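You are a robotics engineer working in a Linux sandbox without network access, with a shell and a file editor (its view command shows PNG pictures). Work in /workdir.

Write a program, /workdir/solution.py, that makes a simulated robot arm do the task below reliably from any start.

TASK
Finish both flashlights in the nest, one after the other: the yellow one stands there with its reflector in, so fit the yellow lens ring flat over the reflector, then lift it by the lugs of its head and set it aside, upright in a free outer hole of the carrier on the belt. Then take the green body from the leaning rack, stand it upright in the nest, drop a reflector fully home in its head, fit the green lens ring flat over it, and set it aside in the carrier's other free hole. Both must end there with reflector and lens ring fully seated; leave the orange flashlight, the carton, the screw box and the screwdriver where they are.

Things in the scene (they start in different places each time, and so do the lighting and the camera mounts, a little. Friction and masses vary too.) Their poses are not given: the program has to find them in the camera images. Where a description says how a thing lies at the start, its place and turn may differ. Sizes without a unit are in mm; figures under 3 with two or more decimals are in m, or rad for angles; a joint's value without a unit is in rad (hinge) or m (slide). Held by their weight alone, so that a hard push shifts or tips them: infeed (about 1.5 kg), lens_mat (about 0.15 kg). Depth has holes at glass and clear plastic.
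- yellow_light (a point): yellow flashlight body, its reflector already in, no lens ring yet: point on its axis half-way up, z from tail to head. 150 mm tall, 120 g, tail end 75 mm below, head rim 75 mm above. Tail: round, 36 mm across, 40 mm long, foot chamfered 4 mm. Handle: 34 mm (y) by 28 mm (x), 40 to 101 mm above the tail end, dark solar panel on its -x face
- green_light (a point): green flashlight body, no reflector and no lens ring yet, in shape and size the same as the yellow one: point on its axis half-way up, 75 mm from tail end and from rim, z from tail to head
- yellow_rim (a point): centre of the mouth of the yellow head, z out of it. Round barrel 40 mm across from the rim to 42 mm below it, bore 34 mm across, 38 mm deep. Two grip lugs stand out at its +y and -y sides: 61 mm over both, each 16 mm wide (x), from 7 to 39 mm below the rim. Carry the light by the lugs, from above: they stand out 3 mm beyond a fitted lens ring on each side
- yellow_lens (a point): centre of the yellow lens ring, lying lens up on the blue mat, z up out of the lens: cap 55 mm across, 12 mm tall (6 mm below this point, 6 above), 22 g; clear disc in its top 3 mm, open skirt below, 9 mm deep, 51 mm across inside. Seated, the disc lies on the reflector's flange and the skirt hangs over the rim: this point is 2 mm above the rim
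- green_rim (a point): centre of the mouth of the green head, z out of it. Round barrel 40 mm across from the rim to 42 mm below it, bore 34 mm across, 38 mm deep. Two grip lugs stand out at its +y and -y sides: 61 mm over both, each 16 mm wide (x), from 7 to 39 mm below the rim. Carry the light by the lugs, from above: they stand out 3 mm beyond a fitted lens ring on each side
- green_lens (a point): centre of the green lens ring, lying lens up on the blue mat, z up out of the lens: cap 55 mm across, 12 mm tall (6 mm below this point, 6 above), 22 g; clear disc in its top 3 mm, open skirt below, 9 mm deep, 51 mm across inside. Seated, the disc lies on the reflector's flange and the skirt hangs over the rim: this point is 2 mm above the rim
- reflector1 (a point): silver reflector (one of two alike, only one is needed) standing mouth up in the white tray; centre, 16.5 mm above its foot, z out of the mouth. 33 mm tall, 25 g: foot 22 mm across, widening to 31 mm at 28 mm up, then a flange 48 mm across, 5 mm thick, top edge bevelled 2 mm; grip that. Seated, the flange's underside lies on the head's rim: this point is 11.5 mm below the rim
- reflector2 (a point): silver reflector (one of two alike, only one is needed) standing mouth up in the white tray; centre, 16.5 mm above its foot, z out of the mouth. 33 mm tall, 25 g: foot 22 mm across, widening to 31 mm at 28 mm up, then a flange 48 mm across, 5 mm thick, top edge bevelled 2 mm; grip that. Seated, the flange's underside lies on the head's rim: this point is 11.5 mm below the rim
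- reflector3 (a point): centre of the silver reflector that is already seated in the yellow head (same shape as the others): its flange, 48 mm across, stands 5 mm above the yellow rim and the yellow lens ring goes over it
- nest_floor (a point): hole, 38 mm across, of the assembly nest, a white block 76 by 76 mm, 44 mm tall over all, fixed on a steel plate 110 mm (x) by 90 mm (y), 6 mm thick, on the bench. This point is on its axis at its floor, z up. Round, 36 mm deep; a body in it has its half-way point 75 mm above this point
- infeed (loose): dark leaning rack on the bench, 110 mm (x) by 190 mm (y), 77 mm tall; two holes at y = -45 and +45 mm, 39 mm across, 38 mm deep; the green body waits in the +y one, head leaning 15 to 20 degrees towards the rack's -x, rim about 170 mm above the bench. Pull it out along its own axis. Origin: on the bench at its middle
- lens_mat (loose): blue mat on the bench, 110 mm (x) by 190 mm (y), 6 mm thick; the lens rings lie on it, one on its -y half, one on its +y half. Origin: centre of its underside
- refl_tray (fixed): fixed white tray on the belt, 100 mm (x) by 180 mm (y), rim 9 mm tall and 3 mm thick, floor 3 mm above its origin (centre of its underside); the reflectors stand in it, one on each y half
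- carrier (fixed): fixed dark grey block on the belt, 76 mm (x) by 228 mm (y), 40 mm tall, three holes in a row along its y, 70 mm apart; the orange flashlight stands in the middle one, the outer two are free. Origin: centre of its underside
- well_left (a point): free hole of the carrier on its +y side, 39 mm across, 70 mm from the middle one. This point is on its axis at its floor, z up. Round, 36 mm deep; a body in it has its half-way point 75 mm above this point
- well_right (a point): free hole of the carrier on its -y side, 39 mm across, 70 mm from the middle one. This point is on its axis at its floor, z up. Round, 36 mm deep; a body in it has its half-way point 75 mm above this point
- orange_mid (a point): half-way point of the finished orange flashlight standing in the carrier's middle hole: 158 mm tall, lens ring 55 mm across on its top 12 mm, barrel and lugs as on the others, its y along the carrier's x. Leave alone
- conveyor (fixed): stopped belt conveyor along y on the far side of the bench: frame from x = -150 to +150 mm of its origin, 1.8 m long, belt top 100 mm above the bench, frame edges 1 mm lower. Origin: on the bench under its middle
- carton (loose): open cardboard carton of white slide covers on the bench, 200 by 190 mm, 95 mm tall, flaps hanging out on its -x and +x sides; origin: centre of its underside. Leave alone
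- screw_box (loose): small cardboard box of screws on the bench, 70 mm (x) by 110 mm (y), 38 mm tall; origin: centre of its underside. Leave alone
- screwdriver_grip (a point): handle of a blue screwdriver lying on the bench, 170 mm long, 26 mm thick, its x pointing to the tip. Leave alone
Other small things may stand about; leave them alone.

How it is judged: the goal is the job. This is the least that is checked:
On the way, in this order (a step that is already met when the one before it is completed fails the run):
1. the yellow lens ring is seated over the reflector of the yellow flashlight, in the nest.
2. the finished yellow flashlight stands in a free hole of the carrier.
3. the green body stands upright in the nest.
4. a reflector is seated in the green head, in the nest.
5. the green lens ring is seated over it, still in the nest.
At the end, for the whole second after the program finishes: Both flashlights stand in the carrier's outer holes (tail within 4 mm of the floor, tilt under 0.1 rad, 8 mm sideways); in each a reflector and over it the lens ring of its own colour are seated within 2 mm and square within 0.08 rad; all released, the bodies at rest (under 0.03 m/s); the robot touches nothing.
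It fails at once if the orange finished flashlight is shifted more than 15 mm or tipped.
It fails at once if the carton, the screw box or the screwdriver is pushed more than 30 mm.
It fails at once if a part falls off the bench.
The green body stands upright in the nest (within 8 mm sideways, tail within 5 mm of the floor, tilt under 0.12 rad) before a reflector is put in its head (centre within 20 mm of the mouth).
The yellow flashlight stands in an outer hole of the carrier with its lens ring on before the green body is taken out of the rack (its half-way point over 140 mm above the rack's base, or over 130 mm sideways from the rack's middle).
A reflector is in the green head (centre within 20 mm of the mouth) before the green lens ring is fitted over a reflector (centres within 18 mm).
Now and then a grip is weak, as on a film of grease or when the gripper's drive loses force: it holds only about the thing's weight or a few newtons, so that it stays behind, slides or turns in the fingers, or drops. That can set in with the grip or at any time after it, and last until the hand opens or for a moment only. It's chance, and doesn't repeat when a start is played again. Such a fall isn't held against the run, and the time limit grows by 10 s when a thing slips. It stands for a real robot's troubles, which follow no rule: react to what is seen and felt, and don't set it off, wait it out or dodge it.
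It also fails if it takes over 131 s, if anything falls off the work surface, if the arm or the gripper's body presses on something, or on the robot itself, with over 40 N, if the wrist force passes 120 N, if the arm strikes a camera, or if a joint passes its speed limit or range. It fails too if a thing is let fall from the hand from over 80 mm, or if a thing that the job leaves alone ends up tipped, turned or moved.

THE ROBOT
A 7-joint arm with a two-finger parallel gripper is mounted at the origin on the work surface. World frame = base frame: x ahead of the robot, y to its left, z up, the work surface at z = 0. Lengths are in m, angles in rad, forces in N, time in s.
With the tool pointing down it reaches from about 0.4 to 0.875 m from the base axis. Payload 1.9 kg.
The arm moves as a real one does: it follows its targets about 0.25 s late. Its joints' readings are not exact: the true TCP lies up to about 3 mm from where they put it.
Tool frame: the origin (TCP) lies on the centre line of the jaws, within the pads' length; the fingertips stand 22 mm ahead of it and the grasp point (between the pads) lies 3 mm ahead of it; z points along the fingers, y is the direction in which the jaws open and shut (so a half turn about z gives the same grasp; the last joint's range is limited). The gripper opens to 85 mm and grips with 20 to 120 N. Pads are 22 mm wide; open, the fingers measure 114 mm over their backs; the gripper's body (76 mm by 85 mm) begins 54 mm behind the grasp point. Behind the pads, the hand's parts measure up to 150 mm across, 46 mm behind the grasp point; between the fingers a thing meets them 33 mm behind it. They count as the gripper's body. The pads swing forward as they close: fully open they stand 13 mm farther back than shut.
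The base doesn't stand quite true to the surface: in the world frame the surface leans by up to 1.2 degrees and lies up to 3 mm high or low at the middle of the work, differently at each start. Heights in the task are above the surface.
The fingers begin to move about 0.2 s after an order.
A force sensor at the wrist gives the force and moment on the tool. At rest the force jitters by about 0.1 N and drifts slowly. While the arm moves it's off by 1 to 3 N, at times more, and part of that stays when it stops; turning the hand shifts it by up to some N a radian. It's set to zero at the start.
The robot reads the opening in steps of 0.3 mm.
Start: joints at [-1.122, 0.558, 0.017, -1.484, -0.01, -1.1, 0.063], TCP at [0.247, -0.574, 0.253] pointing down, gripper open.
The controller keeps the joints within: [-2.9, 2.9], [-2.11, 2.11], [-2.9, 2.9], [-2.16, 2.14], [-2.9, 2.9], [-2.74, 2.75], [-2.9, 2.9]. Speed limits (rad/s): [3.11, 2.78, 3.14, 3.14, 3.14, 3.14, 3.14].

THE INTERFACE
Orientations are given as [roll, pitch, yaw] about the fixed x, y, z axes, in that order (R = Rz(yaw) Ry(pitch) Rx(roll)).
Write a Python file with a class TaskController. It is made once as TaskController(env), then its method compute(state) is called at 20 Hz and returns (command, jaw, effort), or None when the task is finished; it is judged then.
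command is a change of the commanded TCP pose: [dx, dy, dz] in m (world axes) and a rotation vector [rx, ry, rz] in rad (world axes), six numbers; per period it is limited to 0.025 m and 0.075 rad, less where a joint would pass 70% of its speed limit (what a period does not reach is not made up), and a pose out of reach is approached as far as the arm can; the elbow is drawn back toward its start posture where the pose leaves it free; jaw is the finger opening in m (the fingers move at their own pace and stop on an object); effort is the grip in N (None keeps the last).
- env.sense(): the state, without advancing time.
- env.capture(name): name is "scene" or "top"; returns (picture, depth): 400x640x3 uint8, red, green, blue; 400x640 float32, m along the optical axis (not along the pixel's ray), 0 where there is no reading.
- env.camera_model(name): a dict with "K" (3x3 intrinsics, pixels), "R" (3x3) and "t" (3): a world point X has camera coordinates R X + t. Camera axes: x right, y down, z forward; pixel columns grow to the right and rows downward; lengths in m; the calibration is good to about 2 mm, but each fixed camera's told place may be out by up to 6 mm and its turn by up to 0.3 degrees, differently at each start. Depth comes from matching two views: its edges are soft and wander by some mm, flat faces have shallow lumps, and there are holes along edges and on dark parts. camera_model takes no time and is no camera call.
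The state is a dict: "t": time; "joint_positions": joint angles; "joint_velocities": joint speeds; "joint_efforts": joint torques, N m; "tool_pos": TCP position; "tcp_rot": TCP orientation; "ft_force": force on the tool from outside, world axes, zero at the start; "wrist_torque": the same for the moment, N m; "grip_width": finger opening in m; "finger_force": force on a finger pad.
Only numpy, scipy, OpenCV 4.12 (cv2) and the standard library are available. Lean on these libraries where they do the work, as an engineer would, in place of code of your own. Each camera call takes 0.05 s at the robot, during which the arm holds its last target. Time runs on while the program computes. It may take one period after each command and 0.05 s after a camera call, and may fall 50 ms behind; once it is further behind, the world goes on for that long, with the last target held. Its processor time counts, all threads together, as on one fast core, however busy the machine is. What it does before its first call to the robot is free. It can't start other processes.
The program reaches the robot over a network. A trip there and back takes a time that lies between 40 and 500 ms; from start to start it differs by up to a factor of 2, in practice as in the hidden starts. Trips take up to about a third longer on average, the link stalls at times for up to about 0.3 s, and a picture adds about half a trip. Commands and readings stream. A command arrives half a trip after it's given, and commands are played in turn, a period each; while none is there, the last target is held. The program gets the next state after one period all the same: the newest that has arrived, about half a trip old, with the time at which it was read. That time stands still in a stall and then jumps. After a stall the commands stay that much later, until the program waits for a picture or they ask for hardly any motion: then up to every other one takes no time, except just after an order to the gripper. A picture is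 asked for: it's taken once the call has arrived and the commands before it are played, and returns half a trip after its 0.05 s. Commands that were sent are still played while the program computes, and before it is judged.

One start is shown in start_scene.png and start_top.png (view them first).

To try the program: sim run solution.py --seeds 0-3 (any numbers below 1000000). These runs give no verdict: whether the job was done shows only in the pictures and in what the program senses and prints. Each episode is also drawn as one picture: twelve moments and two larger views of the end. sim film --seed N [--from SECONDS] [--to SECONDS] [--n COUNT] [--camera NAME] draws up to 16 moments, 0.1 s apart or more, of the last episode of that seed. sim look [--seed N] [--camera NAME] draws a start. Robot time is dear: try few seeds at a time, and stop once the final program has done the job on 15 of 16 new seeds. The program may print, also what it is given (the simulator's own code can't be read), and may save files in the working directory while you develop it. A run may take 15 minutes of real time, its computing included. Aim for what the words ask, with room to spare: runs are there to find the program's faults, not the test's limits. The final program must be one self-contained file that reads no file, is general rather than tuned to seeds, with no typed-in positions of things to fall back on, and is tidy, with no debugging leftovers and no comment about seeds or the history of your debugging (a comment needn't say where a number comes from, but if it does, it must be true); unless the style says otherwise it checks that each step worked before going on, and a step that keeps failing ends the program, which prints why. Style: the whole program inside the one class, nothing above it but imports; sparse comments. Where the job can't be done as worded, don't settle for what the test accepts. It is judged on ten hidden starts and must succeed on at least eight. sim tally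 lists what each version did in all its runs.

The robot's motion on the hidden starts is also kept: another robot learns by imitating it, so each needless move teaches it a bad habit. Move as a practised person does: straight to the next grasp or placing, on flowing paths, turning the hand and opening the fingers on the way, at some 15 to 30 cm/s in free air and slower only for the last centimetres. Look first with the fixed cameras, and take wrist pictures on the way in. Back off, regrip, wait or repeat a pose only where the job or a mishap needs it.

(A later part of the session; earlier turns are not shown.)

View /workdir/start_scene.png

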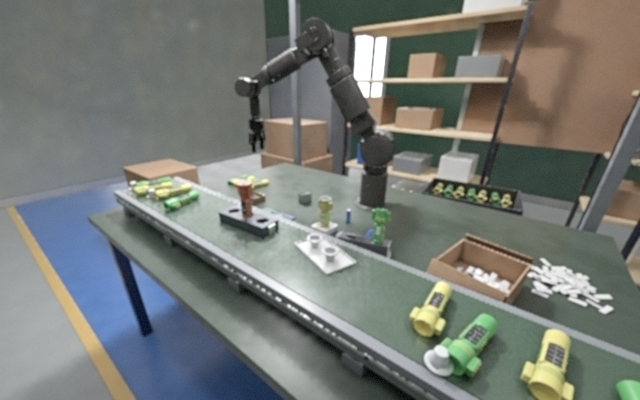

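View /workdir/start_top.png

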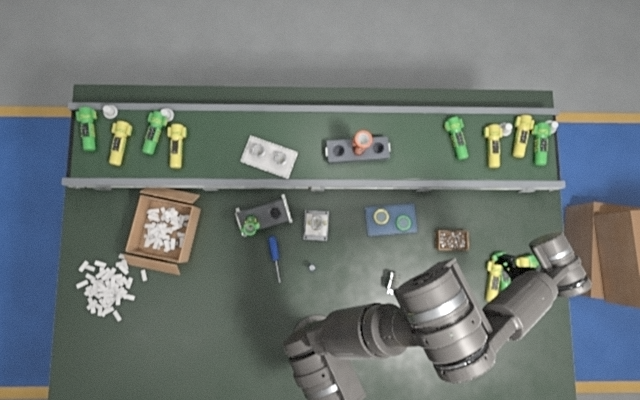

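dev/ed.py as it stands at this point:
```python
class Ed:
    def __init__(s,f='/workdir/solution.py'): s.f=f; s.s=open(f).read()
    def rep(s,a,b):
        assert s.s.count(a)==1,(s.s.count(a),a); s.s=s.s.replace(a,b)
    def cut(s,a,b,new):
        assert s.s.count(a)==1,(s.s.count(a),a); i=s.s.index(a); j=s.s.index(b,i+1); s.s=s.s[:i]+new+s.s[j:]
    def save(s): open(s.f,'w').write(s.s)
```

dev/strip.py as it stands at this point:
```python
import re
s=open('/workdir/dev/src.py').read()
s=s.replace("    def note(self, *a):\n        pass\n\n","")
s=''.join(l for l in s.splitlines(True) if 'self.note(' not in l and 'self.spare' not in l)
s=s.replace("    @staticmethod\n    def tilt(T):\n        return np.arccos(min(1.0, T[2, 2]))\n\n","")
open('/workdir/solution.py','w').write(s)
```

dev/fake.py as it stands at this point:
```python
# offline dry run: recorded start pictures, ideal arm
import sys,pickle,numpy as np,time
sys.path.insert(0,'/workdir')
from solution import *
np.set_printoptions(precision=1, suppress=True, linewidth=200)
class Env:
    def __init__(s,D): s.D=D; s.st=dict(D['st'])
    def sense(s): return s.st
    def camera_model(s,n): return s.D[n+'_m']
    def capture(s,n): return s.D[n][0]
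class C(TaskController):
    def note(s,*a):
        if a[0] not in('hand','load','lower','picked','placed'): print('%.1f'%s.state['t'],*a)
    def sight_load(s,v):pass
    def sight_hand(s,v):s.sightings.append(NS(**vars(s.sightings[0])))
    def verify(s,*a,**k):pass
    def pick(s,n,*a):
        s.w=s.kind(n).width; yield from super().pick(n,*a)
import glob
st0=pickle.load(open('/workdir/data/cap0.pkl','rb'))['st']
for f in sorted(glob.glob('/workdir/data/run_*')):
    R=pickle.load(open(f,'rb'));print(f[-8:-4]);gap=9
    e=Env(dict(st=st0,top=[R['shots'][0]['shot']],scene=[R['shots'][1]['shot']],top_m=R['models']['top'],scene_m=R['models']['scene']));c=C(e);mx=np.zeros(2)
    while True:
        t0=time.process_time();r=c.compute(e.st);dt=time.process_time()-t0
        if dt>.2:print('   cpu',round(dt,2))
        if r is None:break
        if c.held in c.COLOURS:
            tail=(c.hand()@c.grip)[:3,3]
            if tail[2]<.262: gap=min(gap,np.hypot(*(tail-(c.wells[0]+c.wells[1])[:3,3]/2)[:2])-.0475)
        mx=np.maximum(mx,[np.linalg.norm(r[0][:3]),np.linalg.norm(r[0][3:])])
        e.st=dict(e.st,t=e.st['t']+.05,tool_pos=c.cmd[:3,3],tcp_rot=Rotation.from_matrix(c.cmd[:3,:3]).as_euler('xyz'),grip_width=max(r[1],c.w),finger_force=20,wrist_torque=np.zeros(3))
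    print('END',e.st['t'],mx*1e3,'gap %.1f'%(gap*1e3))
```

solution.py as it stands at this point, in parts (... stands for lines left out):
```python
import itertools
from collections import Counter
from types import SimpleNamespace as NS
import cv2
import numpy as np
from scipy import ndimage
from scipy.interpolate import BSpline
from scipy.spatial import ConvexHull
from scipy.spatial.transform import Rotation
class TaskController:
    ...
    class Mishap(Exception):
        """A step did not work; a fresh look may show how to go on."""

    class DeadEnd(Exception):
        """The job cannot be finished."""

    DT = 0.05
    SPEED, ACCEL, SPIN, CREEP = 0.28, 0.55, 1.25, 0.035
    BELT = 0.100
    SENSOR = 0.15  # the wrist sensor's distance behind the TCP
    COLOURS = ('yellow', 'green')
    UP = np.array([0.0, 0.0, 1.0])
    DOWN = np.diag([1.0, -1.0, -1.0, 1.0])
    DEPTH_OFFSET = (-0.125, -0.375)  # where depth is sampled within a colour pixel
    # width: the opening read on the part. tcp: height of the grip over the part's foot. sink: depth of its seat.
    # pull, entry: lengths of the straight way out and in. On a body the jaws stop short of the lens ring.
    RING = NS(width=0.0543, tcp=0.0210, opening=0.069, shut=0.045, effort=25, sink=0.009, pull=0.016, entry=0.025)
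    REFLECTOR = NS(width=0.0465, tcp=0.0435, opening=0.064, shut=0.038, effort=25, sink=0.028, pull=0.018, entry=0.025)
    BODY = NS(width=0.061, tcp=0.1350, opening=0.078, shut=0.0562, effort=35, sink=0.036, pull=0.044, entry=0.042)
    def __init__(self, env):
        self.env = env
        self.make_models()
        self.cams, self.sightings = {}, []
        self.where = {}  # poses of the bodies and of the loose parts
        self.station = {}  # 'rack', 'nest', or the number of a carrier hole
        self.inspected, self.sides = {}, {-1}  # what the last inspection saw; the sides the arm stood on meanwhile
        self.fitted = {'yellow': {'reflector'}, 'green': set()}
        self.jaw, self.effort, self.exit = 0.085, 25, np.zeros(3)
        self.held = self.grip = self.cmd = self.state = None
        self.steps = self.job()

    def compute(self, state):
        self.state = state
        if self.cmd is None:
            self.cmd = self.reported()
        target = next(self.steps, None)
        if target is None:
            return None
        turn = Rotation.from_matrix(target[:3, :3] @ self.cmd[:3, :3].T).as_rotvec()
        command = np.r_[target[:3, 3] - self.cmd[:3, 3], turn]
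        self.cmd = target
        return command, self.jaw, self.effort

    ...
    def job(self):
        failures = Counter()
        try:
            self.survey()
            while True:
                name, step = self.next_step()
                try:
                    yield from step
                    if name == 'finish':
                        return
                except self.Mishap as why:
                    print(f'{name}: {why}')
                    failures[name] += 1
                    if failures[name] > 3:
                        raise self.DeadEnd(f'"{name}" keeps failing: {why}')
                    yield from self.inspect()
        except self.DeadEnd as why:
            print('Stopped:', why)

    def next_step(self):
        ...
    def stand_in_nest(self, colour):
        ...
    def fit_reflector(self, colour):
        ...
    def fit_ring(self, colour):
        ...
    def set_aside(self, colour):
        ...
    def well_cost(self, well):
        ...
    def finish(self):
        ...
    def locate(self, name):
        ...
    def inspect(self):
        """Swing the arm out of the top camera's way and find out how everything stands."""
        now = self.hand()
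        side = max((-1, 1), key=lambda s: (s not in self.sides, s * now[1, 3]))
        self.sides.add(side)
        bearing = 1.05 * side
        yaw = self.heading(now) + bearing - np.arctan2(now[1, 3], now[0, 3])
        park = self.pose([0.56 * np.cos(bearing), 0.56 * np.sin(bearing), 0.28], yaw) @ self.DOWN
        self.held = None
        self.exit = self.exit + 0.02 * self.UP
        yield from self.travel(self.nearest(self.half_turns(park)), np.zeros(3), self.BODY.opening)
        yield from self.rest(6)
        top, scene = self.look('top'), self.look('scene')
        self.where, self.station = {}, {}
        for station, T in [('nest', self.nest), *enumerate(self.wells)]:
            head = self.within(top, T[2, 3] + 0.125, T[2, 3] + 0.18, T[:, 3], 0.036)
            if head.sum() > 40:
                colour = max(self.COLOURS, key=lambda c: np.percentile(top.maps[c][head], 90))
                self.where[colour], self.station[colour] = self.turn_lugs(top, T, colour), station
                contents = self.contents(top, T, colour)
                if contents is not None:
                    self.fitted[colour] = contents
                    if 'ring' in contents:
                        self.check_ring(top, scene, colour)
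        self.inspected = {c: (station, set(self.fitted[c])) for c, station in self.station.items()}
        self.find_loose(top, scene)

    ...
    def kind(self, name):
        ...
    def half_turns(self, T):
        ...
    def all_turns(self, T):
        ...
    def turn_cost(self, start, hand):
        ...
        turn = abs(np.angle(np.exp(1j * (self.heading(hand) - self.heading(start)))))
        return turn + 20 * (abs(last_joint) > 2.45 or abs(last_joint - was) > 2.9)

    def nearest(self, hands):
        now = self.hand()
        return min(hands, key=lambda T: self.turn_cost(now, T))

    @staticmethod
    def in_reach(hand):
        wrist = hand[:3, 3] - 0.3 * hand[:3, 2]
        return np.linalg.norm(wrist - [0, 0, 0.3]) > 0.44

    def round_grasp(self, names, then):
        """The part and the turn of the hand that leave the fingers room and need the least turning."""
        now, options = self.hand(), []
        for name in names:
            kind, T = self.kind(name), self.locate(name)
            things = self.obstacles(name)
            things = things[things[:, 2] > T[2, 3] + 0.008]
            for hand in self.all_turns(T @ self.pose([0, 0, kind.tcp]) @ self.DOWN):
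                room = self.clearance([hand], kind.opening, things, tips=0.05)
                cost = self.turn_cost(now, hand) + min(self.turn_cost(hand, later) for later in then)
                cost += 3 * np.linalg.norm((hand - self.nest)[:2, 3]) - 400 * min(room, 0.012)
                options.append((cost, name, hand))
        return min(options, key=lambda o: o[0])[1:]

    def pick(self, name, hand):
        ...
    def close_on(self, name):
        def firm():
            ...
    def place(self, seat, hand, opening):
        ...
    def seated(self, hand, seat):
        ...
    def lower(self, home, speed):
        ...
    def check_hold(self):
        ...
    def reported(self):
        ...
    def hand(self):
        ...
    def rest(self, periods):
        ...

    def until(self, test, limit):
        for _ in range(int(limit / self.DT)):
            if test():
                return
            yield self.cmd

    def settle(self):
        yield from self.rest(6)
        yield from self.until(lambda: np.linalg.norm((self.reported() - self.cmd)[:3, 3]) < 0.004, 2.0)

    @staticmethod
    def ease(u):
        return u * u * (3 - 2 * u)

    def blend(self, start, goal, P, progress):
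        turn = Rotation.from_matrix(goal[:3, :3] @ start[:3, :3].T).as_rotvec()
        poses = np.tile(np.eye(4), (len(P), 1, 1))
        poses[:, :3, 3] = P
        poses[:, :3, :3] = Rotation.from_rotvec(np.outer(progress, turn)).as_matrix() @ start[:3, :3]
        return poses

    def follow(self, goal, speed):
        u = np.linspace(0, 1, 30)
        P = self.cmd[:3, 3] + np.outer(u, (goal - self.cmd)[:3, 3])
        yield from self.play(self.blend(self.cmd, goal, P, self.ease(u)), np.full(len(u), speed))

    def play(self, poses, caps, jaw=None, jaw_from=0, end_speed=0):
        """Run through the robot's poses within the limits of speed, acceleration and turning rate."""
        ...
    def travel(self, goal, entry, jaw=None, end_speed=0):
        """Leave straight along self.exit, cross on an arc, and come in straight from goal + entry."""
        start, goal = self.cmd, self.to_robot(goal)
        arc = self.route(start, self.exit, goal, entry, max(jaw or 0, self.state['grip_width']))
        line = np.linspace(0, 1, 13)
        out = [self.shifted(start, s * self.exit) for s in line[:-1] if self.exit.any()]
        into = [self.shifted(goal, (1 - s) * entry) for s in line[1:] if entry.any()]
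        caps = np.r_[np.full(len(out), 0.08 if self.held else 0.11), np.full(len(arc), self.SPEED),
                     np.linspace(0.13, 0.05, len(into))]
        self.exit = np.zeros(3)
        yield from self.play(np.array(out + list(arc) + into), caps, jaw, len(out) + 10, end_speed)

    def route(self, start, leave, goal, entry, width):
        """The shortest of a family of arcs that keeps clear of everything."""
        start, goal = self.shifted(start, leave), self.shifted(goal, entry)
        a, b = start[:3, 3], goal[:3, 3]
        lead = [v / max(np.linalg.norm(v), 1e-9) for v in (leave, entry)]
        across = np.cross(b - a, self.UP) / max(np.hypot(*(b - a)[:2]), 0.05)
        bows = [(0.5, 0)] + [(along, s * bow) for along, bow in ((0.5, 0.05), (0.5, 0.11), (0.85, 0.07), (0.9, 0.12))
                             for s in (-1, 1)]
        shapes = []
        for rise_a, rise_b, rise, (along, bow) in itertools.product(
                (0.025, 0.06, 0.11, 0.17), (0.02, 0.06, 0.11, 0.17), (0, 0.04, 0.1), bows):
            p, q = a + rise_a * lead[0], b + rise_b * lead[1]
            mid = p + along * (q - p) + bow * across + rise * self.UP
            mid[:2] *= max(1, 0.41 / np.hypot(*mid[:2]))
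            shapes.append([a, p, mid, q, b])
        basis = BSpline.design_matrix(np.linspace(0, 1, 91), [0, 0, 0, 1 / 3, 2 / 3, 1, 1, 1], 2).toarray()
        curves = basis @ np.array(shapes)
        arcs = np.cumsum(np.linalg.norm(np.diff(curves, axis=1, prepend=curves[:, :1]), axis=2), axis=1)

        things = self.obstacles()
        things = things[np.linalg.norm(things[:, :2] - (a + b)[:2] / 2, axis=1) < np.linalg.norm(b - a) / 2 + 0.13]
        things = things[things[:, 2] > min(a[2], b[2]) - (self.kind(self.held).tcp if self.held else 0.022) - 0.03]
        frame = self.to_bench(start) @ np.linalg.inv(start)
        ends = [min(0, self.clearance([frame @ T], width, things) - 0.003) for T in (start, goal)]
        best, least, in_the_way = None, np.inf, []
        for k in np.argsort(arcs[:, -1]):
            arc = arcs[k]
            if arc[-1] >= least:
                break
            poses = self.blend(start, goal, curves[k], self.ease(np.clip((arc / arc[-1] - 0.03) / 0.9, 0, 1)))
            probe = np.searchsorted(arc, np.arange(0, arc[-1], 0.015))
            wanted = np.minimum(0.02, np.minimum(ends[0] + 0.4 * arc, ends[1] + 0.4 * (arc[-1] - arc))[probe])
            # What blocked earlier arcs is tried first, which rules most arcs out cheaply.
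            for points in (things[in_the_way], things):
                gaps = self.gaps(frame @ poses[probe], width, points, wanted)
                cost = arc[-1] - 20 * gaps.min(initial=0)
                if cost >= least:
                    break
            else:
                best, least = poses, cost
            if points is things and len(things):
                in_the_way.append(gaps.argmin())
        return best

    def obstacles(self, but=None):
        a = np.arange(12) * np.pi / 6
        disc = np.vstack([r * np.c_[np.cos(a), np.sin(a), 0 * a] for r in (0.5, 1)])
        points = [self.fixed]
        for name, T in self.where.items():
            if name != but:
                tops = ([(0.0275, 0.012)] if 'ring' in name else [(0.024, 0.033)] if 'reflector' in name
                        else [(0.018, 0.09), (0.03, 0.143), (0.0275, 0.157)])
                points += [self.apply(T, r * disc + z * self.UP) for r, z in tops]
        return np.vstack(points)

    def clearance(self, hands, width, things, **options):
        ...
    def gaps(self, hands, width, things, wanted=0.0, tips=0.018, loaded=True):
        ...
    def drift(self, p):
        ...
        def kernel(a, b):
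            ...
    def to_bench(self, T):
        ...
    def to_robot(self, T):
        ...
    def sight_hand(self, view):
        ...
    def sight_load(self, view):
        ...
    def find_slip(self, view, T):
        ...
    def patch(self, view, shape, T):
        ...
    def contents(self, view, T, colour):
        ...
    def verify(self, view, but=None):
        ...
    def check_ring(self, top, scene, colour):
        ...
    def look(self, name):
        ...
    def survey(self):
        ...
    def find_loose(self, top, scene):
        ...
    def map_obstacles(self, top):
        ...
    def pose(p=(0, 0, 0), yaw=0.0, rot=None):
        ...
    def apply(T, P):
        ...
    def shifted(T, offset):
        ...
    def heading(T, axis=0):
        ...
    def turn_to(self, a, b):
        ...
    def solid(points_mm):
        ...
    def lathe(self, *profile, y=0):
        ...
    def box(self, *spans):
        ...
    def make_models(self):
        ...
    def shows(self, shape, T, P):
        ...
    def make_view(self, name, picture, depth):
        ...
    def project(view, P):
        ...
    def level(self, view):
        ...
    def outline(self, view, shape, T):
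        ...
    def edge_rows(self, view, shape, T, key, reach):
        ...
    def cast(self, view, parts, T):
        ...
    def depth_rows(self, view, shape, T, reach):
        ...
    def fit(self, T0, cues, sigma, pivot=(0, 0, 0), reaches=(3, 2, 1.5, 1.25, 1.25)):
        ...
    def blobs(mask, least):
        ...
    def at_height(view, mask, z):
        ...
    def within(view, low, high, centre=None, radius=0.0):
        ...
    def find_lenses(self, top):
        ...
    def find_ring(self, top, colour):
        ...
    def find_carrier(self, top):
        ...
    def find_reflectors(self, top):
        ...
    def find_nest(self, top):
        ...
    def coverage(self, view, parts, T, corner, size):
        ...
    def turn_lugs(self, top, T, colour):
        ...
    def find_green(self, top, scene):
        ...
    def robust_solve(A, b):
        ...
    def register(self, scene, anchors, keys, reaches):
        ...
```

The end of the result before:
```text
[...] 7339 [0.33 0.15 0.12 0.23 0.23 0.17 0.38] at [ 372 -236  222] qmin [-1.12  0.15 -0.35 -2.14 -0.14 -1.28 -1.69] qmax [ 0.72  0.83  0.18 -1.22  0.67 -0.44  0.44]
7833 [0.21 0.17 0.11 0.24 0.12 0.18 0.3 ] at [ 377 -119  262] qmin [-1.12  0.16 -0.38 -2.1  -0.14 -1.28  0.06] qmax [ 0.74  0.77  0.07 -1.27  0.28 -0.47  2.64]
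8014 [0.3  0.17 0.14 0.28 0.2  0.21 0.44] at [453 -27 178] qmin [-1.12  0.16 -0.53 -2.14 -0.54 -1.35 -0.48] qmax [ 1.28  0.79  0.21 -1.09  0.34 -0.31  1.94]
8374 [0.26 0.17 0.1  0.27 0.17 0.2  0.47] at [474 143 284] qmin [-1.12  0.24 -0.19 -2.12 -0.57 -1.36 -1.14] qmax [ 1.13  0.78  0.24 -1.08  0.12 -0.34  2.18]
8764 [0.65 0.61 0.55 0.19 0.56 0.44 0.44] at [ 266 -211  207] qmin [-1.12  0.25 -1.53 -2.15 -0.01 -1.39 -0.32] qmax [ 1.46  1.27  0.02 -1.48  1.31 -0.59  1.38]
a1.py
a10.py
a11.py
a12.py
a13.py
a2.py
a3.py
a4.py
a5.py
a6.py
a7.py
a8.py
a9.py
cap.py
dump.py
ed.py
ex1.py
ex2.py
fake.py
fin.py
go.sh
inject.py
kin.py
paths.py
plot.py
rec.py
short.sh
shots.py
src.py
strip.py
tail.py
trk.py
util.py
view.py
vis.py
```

```bash
cd /workdir && python3 - <<'E'
import pickle,numpy as np,glob
from scipy.spatial.transform import Rotation as R
np.set_printoptions(precision=1,suppress=True,linewidth=220)
A=[]
for f in sorted(glob.glob('data/run_*')):
    L=pickle.load(open(f,'rb'))['log']; lat=[]
    for st,c,j,h in L:
        z=R.from_euler('xyz',st['tcp_rot']).as_matrix()[:,2]; w=st['tool_pos']-.3*z-[0,0,.3]
        A.append([np.linalg.norm(w),w[2],st['joint_positions'][3],st['joint_positions'][2]])
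    for i in range(1,len(L)):
        if L[i][2] in(.045,.038,.0562) and L[i-1][2]!=L[i][2]:
            m=L[i][0]['tool_pos']-L[i][1][:3,3]; b=L[i][1][:3,2]; lat.append(np.linalg.norm(m-(m@b)*b)*1e3)
    print(f[-8:-4],np.array(lat))
A=np.array(A)
for lo in np.arange(.40,.50,.01):
    for zl,zh in((0,.12),(.12,.22),(.22,.5)):
        m=(A[:,0]>lo)&(A[:,0]<lo+.01)&(A[:,1]>zl)&(A[:,1]<zh)
        print('%.2f z%.2f n%4d'%(lo,zl,m.sum()), ('q4 %.2f..%.2f |q3| %.2f'%(A[m,2].min(),A[m,2].max(),abs(A[m,3]).max())) if m.any() else ' '*25,end=' | ')
    print()
E
```

```text
0784 [ 6.4  0.6  5.8 19.2 22.2  0.5]
2034 [2.9 3.3 0.8 6.7 1.7 0.6]
2575 [ 1.7  0.3 14.7 15.2 18.2  1.4]
2716 [3.9 0.9 9.5 9.8 7.2 0.9]
2843 [2.1 8.3 3.  3.6 2.3 7.  3.5 0.2 6.5 3.7]
2863 [ 4.2  1.2  2.7  1.7 11.1  6.1  2.2  0.3  0.6]
3124 [ 1.   4.2  7.   1.8 10.2  4.9  0.9]
4299 [ 7.7  0.5  3.1  5.3 13.4  0.3]
5820 []
7146 [ 1.4  1.1  5.3 11.2  1.2  7.3  1. ]
7339 [ 0.4  1.2  5.1  7.2 11.2  1.6]
7833 []
8014 [2.  2.6 1.9 1.9 3.8 6.6 1.7 0.3]
8374 [ 2.2  3.9 10.6 26.3 11.1  2.4]
8764 [18.8]
0.40 z0.00 n   6 q4 -2.11..-2.09 |q3| 0.53 | 0.40 z0.12 n  26 q4 -2.15..-1.98 |q3| 1.50 | 0.40 z0.22 n   0                           | 
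0.41 z0.00 n  28 q4 -2.14..-2.07 |q3| 0.51 | 0.41 z0.12 n  11 q4 -2.15..-1.94 |q3| 1.49 | 0.41 z0.22 n   4 q4 -2.15..-2.15 |q3| 0.38 | 
0.42 z0.00 n  57 q4 -2.14..-2.04 |q3| 0.51 | 0.42 z0.12 n  54 q4 -2.15..-2.05 |q3| 0.47 | 0.42 z0.22 n   7 q4 -2.15..-2.14 |q3| 0.30 | 
0.43 z0.00 n  64 q4 -2.11..-2.02 |q3| 0.49 | 0.43 z0.12 n  78 q4 -2.15..-1.91 |q3| 1.47 | 0.43 z0.22 n  14 q4 -2.14..-2.10 |q3| 0.47 | 
0.44 z0.00 n 143 q4 -2.12..-1.99 |q3| 0.48 | 0.44 z0.12 n 415 q4 -2.14..-1.86 |q3| 1.45 | 0.44 z0.22 n  18 q4 -2.14..-2.04 |q3| 0.44 | 
0.45 z0.00 n 101 q4 -2.11..-1.98 |q3| 0.46 | 0.45 z0.12 n 488 q4 -2.14..-1.83 |q3| 1.41 | 0.45 z0.22 n  47 q4 -2.14..-2.03 |q3| 0.43 | 
0.46 z0.00 n  31 q4 -2.08..-2.06 |q3| 0.13 | 0.46 z0.12 n 824 q4 -2.14..-1.82 |q3| 1.40 | 0.46 z0.22 n 102 q4 -2.14..-1.97 |q3| 0.45 | 
0.47 z0.00 n 139 q4 -2.11..-1.79 |q3| 1.37 | 0.47 z0.12 n 723 q4 -2.11..-1.94 |q3| 0.49 | 0.47 z0.22 n 120 q4 -2.12..-1.96 |q3| 0.47 | 
0.48 z0.00 n  59 q4 -2.05..-1.77 |q3| 1.35 | 0.48 z0.12 n 857 q4 -2.11..-1.91 |q3| 0.49 | 0.48 z0.22 n 120 q4 -2.09..-1.93 |q3| 0.47 | 
0.49 z0.00 n 196 q4 -2.03..-1.74 |q3| 1.33 | 0.49 z0.12 n 679 q4 -2.09..-1.88 |q3| 0.51 | 0.49 z0.22 n 130 q4 -2.07..-1.88 |q3| 0.52 |
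```

```bash
cd /workdir && python3 - <<'E'
import pickle,numpy as np,glob
np.set_printoptions(precision=1,suppress=True,linewidth=220)
for f in sorted(glob.glob('data/run_*')):
    L=pickle.load(open(f,'rb'))['log']; C=np.array([l[1][:3,3] for l in L]); d=[];lat=[]
    for i in range(1,len(L)):
        T=C[max(0,i-40):i+1]; u=np.linspace(0,1,8)[:,None,None]; T=(T[:-1]+u*np.diff(T,axis=0)).reshape(-1,3)
        d.append(np.linalg.norm(T-L[i][0]['tool_pos'],axis=1).min()*1e3)
        if L[i][2] in(.045,.038,.0562) and L[i-1][2]!=L[i][2]: lat.append(d[-1])
    print(f[-8:-4],np.percentile(d,[50,90,99,100]),np.array(lat))
E
```

```text
0784 [1.4 4.7 7.  9.4] [2.4 0.4 5.6 1.8 1.8 0.4]
2034 [1.5 5.1 9.  9.3] [1.1 1.9 0.8 4.6 1.4 0.2]
2575 [1.1 4.5 8.1 8.6] [0.6 0.6 5.9 2.8 3.5 0.5]
2716 [ 1.1  5.   8.8 10.9] [1.7 1.3 9.9 3.5 3.  1.4]
2843 [ 1.7  5.5  9.1 10.3] [1.1 3.7 3.1 3.9 2.7 6.  3.1 0.6 6.  3.4]
2863 [1.7 5.1 8.1 9.4] [3.8 2.1 2.6 1.9 3.5 5.7 1.8 0.3 0.6]
3124 [1.  4.3 8.2 9.2] [0.2 2.8 6.7 1.8 3.4 2.4 0.3]
4299 [1.3 5.5 8.  8.9] [3.4 0.6 2.8 5.1 1.6 0.3]
5820 [ 1.1  5.1  8.6 11.2] []
7146 [1.2 4.9 8.7 9.4] [1.8 1.1 5.6 5.7 1.2 4.7 0.8]
7339 [ 1.5  4.8  8.7 11.8] [0.4 0.8 4.5 3.3 3.7 0.3]
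7833 [ 1.2  4.5  8.1 10.9] []
8014 [ 1.4  5.3  9.2 10.2] [0.9 2.7 1.8 1.7 4.  6.7 0.3 0.3]
8374 [1.1 5.  8.8 9.6] [0.3 1.9 9.6 3.3 8.1 1.8]
8764 [14.2 20.8 21.3 21.5] [19.7]
```

```bash
cd /workdir && cat > /tmp/e3.py <<'E'
import sys; sys.path.insert(0,'/workdir/dev')
from ed import Ed
e=Ed('/workdir/dev/src.py')
e.rep("""    BELT = 0.100
""","""    JOINT_SPEEDS = np.array([3.11, 2.78, 3.14, 3.14, 3.14, 3.14, 3.14])
    BELT = 0.100
""")
e.rep("""        self.held = self.grip = self.cmd = self.state = None
""","""        self.held = self.grip = self.cmd = self.state = None
        self.strained = False  # a joint has run so fast that the controller may have cut commands short
""")
e.rep("""            self.cmd = self.reported()
        target""","""            self.cmd = self.reported()
        self.strained |= np.any(np.abs(state['joint_velocities']) > 0.6 * self.JOINT_SPEEDS)
        target""")
e.cut("    def settle(self):","    @staticmethod\n    def ease",'''    def settle(self):
        """Wait in free air for the arm to arrive, and make up any motion that the controller has dropped."""
        def arrived():
            return np.linalg.norm((self.reported() - self.cmd)[:3, 3]) < 0.004
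        for _ in range(3):
            yield from self.rest(6)
            yield from self.until(arrived, 2.0)
            self.strained = False
            if arrived():
                return
            goal, self.cmd = self.cmd, self.reported()
            if np.linalg.norm(self.state['ft_force']) > 15:
                break
            yield from self.follow(goal, 0.08)
        raise self.Mishap('the arm does not reach its target')

''')
e.rep("""        yield from self.play(np.array(out + list(arc) + into), caps, jaw, len(out) + 10, end_speed)
""","""        for target in self.play(np.array(out + list(arc) + into), caps, jaw, len(out) + 10, end_speed):
            yield target
            if self.strained and np.linalg.norm((target - goal)[:3, 3]) < np.linalg.norm(entry) + 0.01:
                self.note('strained')
                yield from self.settle()
                yield from self.follow(goal, 0.06)
                return
""")
e.rep("""        curves = basis @ np.array(shapes)
        arcs = np.cumsum(np.linalg.norm(np.diff(curves, axis=1, prepend=curves[:, :1]), axis=2), axis=1)
""","""        curves = self.round_base(basis @ np.array(shapes), start, goal)
        arcs, turned = self.progress(curves)
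""")
e.rep("self.ease(np.clip((arc / arc[-1] - 0.03) / 0.9, 0, 1)))","turned[k])")
e.rep("""    def obstacles(self, but=None):""",'''    def progress(self, curves):
        """Along each curve: the length covered, and the share of the hand's turn that is done."""
        arcs = np.cumsum(np.linalg.norm(np.diff(curves, axis=1, prepend=curves[:, :1]), axis=2), axis=1)
        return arcs, self.ease(np.clip((arcs / arcs[:, -1:] - 0.03) / 0.9, 0, 1))

    def round_base(self, curves, start, goal):
        """Push the curves outward where they would fold the elbow to its limit."""
        arcs, turned = self.progress(curves)
        wrist = self.wrist(curves, start[:3, 2] + turned[..., None] * (goal - start)[:3, 2])
        reach, radius = np.linalg.norm(wrist, axis=2), np.linalg.norm(wrist[..., :2], axis=2)
        least = np.minimum(reach[:, :1] + 0.2 * arcs, reach[:, -1:] + 0.2 * (arcs[:, -1:] - arcs)).clip(0, 0.46)
        push = (np.sqrt((least ** 2 - wrist[..., 2] ** 2).clip(0)) - radius).clip(0)
        u = np.linspace(0, 1, curves.shape[1])
        push = ndimage.gaussian_filter1d(push, 5) * self.ease((np.minimum(u, 1 - u) / 0.15).clip(0, 1))
        return curves + (push / radius)[..., None] * wrist * [1, 1, 0]

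    def obstacles(self, but=None):''')
e.cut("    @staticmethod\n    def in_reach","    def round_grasp",'''    @staticmethod
    def wrist(tcp, fingers):
        """The wrist's place as seen from the shoulder."""
        return tcp - 0.3 * fingers - [0, 0, 0.3]

    def in_reach(self, hand):
        return np.linalg.norm(self.wrist(hand[:3, 3], hand[:3, 2])) > 0.44

''')
e.rep("""np.zeros(3), self.BODY.opening)
        yield from self.rest(6)
""","""np.zeros(3), self.BODY.opening)
        yield from self.settle()
""")
e.rep("""                    yield from self.inspect()
        except self.DeadEnd as why:""","""                    yield from self.inspect()
        except (self.DeadEnd, self.Mishap) as why:""")
e.save()
E
python3 /tmp/e3.py && python3 dev/strip.py && awk 'length>120{print NR": "length}' solution.py
python3 - <<'E'
s=open('/workdir/dev/fake.py').read()
s=s.replace("gap=9","gap=9;rmin=9;P=[]").replace("        mx=np.max","        rmin=min(rmin,np.linalg.norm(c.wrist(c.cmd[:3,3],c.cmd[:3,2])));P.append(c.cmd[:3,3])\n        mx=np.max").replace("(gap*1e3))","(gap*1e3),'reach %.3f'%rmin);ALL.append(np.array(P))").replace("import glob","import glob;ALL=[]")
s+='''
ims=[]
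for P in ALL:
    im=np.full((330,620,3),255,np.uint8); f=lambda p:np.int32(np.c_[310-p[:,1]*500,420-p[:,0]*500]*16)
    cv2.polylines(im,[f(P)],False,(200,0,0),1,cv2.LINE_AA,4); cv2.circle(im,(310,420),200,(0,0,255)); ims.append(im)
while len(ims)%3: ims.append(ims[0]*0)
cv2.imwrite('/tmp/diff.png',np.vstack([np.hstack(ims[k:k+3]) for k in range(0,len(ims),3)]))
'''
open('/workdir/dev/fake.py','w').write(s)
E
OMP_NUM_THREADS=1 python3 dev/fake.py 2>&1 | grep -v Both
```

View /tmp/diff.png

```text
0784
   cpu 0.63
END 48.64999999999937 [14.4 64.8] gap 22.4 reach 0.444
2034
   cpu 0.55
END 46.29999999999951 [14.3 65. ] gap 18.0 reach 0.453
2575
   cpu 0.83
END 45.34999999999956 [14.4 65.3] gap 22.4 reach 0.454
2716
   cpu 0.58
END 44.049999999999635 [14.3 65.3] gap 15.9 reach 0.449
2843
   cpu 0.62
END 43.849999999999646 [14.3 64.9] gap 21.3 reach 0.470
2863
   cpu 0.71
END 45.649999999999544 [14.4 65. ] gap 16.7 reach 0.442
3124
   cpu 0.57
END 44.14999999999963 [14.4 65.2] gap 17.8 reach 0.433
4299
   cpu 0.66
END 46.499999999999496 [14.3 65. ] gap 14.8 reach 0.439
5820
   cpu 0.6
END 47.24999999999945 [14.4 63.5] gap 20.6 reach 0.430
7146
   cpu 0.63
END 43.59999999999966 [14.2 65.1] gap 21.3 reach 0.447
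7339
   cpu 0.73
END 47.09999999999946 [14.3 65. ] gap 17.7 reach 0.445
7833
   cpu 0.65
END 45.649999999999544 [14.4 63.8] gap 19.2 reach 0.450
8014
   cpu 0.59
END 44.6999999999996 [14.3 64.2] gap 20.6 reach 0.440
8374
   cpu 0.65
END 42.59999999999972 [14.3 65.5] gap 19.6 reach 0.448
8764
   cpu 0.62
END 48.69999999999937 [14.4 64.8] gap 20.0 reach 0.453
```

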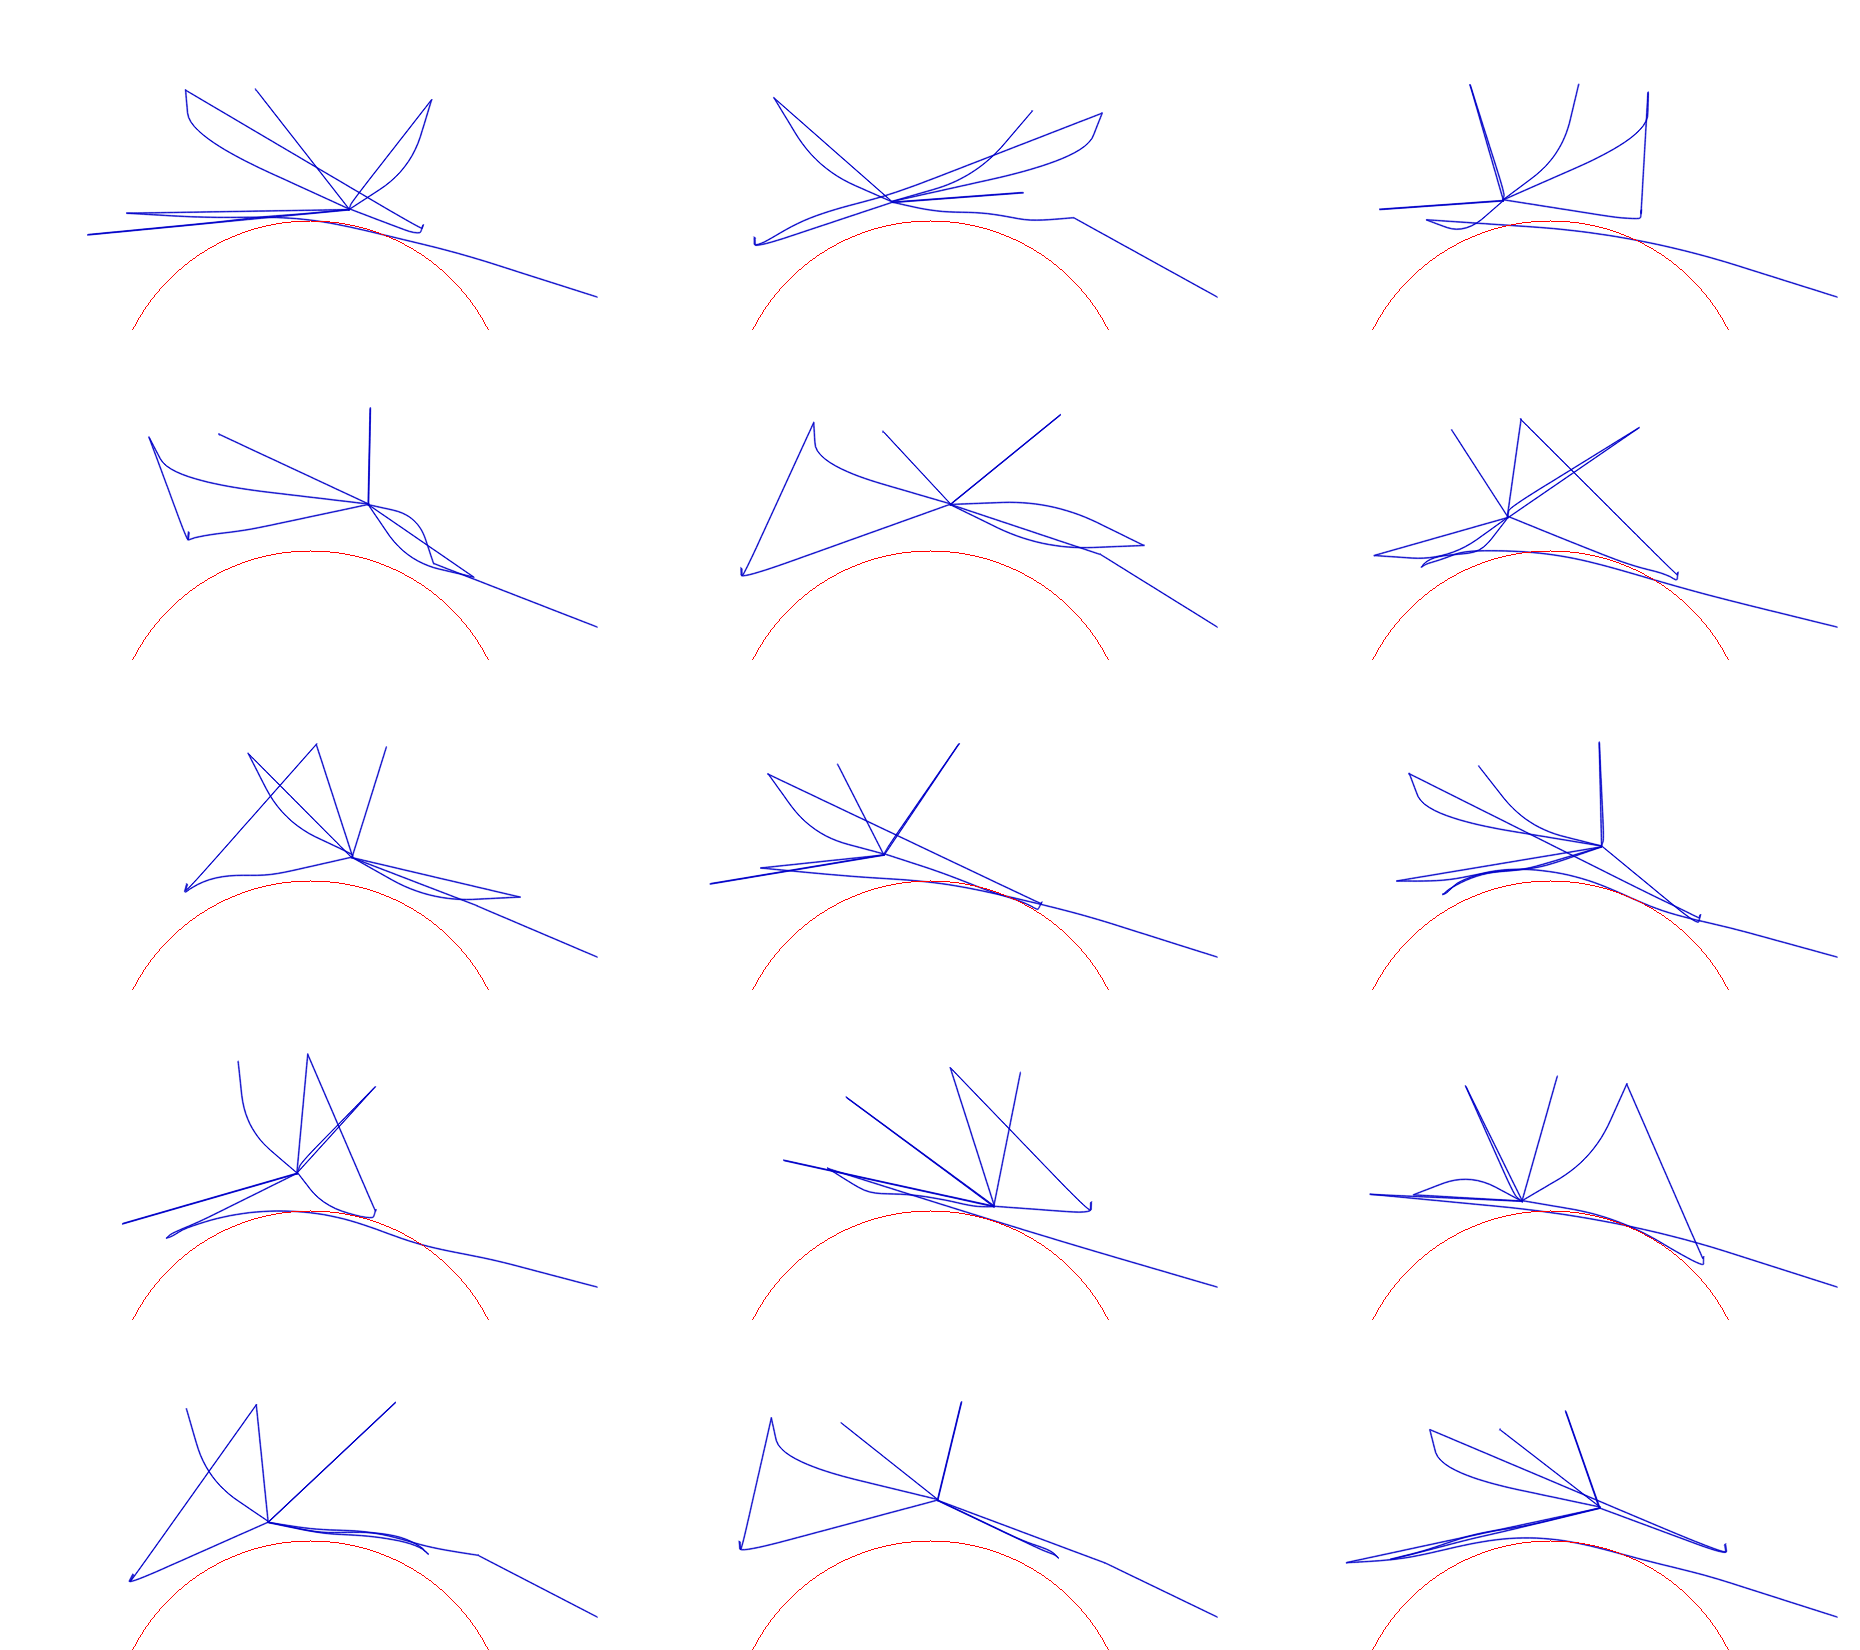

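```bash
cd /workdir && sim run solution.py --seeds 23-27 2>&1 | tee /tmp/fin_23.txt | grep -v printed; sim tally | tail -1
```

```text
seed 23: ran (71.08 s, 0.85 s of it while the program computed)
  peaks (forces smoothed over 0.04 s; joint_speed as a share of its limit): {'wrist_N': 42.31, 'joint_speed': 0.4}
    Both flashlights stand finished in the carrier.
seed 24: ran (60.98 s, 0.66 s of it while the program computed)
  peaks (forces smoothed over 0.04 s; joint_speed as a share of its limit): {'wrist_N': 34.1, 'joint_speed': 0.47}
    Both flashlights stand finished in the carrier.
seed 25: ran (62.4 s, 0.72 s of it while the program computed)
  peaks (forces smoothed over 0.04 s; joint_speed as a share of its limit): {'wrist_N': 25.02, 'joint_speed': 0.46}
    Both flashlights stand finished in the carrier.
seed 26: ran (68.75 s, 0.76 s of it while the program computed)
  peaks (forces smoothed over 0.04 s; joint_speed as a share of its limit): {'wrist_N': 26.15, 'joint_speed': 0.32}
    The grip on the reflector 1 feels weak: gripping again.
    Both flashlights stand finished in the carrier.
seed 27: ran (66.31 s, 0.68 s of it while the program computed)
  peaks (forces smoothed over 0.04 s; joint_speed as a share of its limit): {'wrist_N': 27.26, 'joint_speed': 0.42}
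    Both flashlights stand finished in the carrier.
seed 23 drawn, picture: /workdir/pics/film_36_23.png
seed 24 drawn, picture: /workdir/pics/film_36_24.png
seed 25 drawn, picture: /workdir/pics/film_36_25.png
seed 26 drawn, picture: /workdir/pics/film_36_26.png
seed 27 drawn, picture: /workdir/pics/film_36_27.png
5 run
version 11, solution.py as it stands: 5 runs, on seeds 23-27; peak wrist force 42 N, highest fall 1 mm, largest shift of a thing to be left alone 5 mm
```

```bash
cd /workdir && cat > dev/ends.py <<'E'
import sys,cv2,numpy as np
rows=[]
for f in sys.argv[1:]:
    im=cv2.imread(f); t=cv2.resize(im[675+90:675+330,60:540],None,fx=2,fy=2,interpolation=cv2.INTER_CUBIC); s=cv2.resize(im[675+150:675+330,600+160:600+480],(853,480),interpolation=cv2.INTER_CUBIC)
    r=np.hstack([t,s]); cv2.putText(r,f.split('_')[-1],(5,25),0,.8,(0,255,255),2); rows.append(r)
cv2.imwrite('/tmp/ends.png',np.vstack(rows))
E
python3 dev/ends.py pics/film_36_2[3-7].png
```

View /tmp/ends.png

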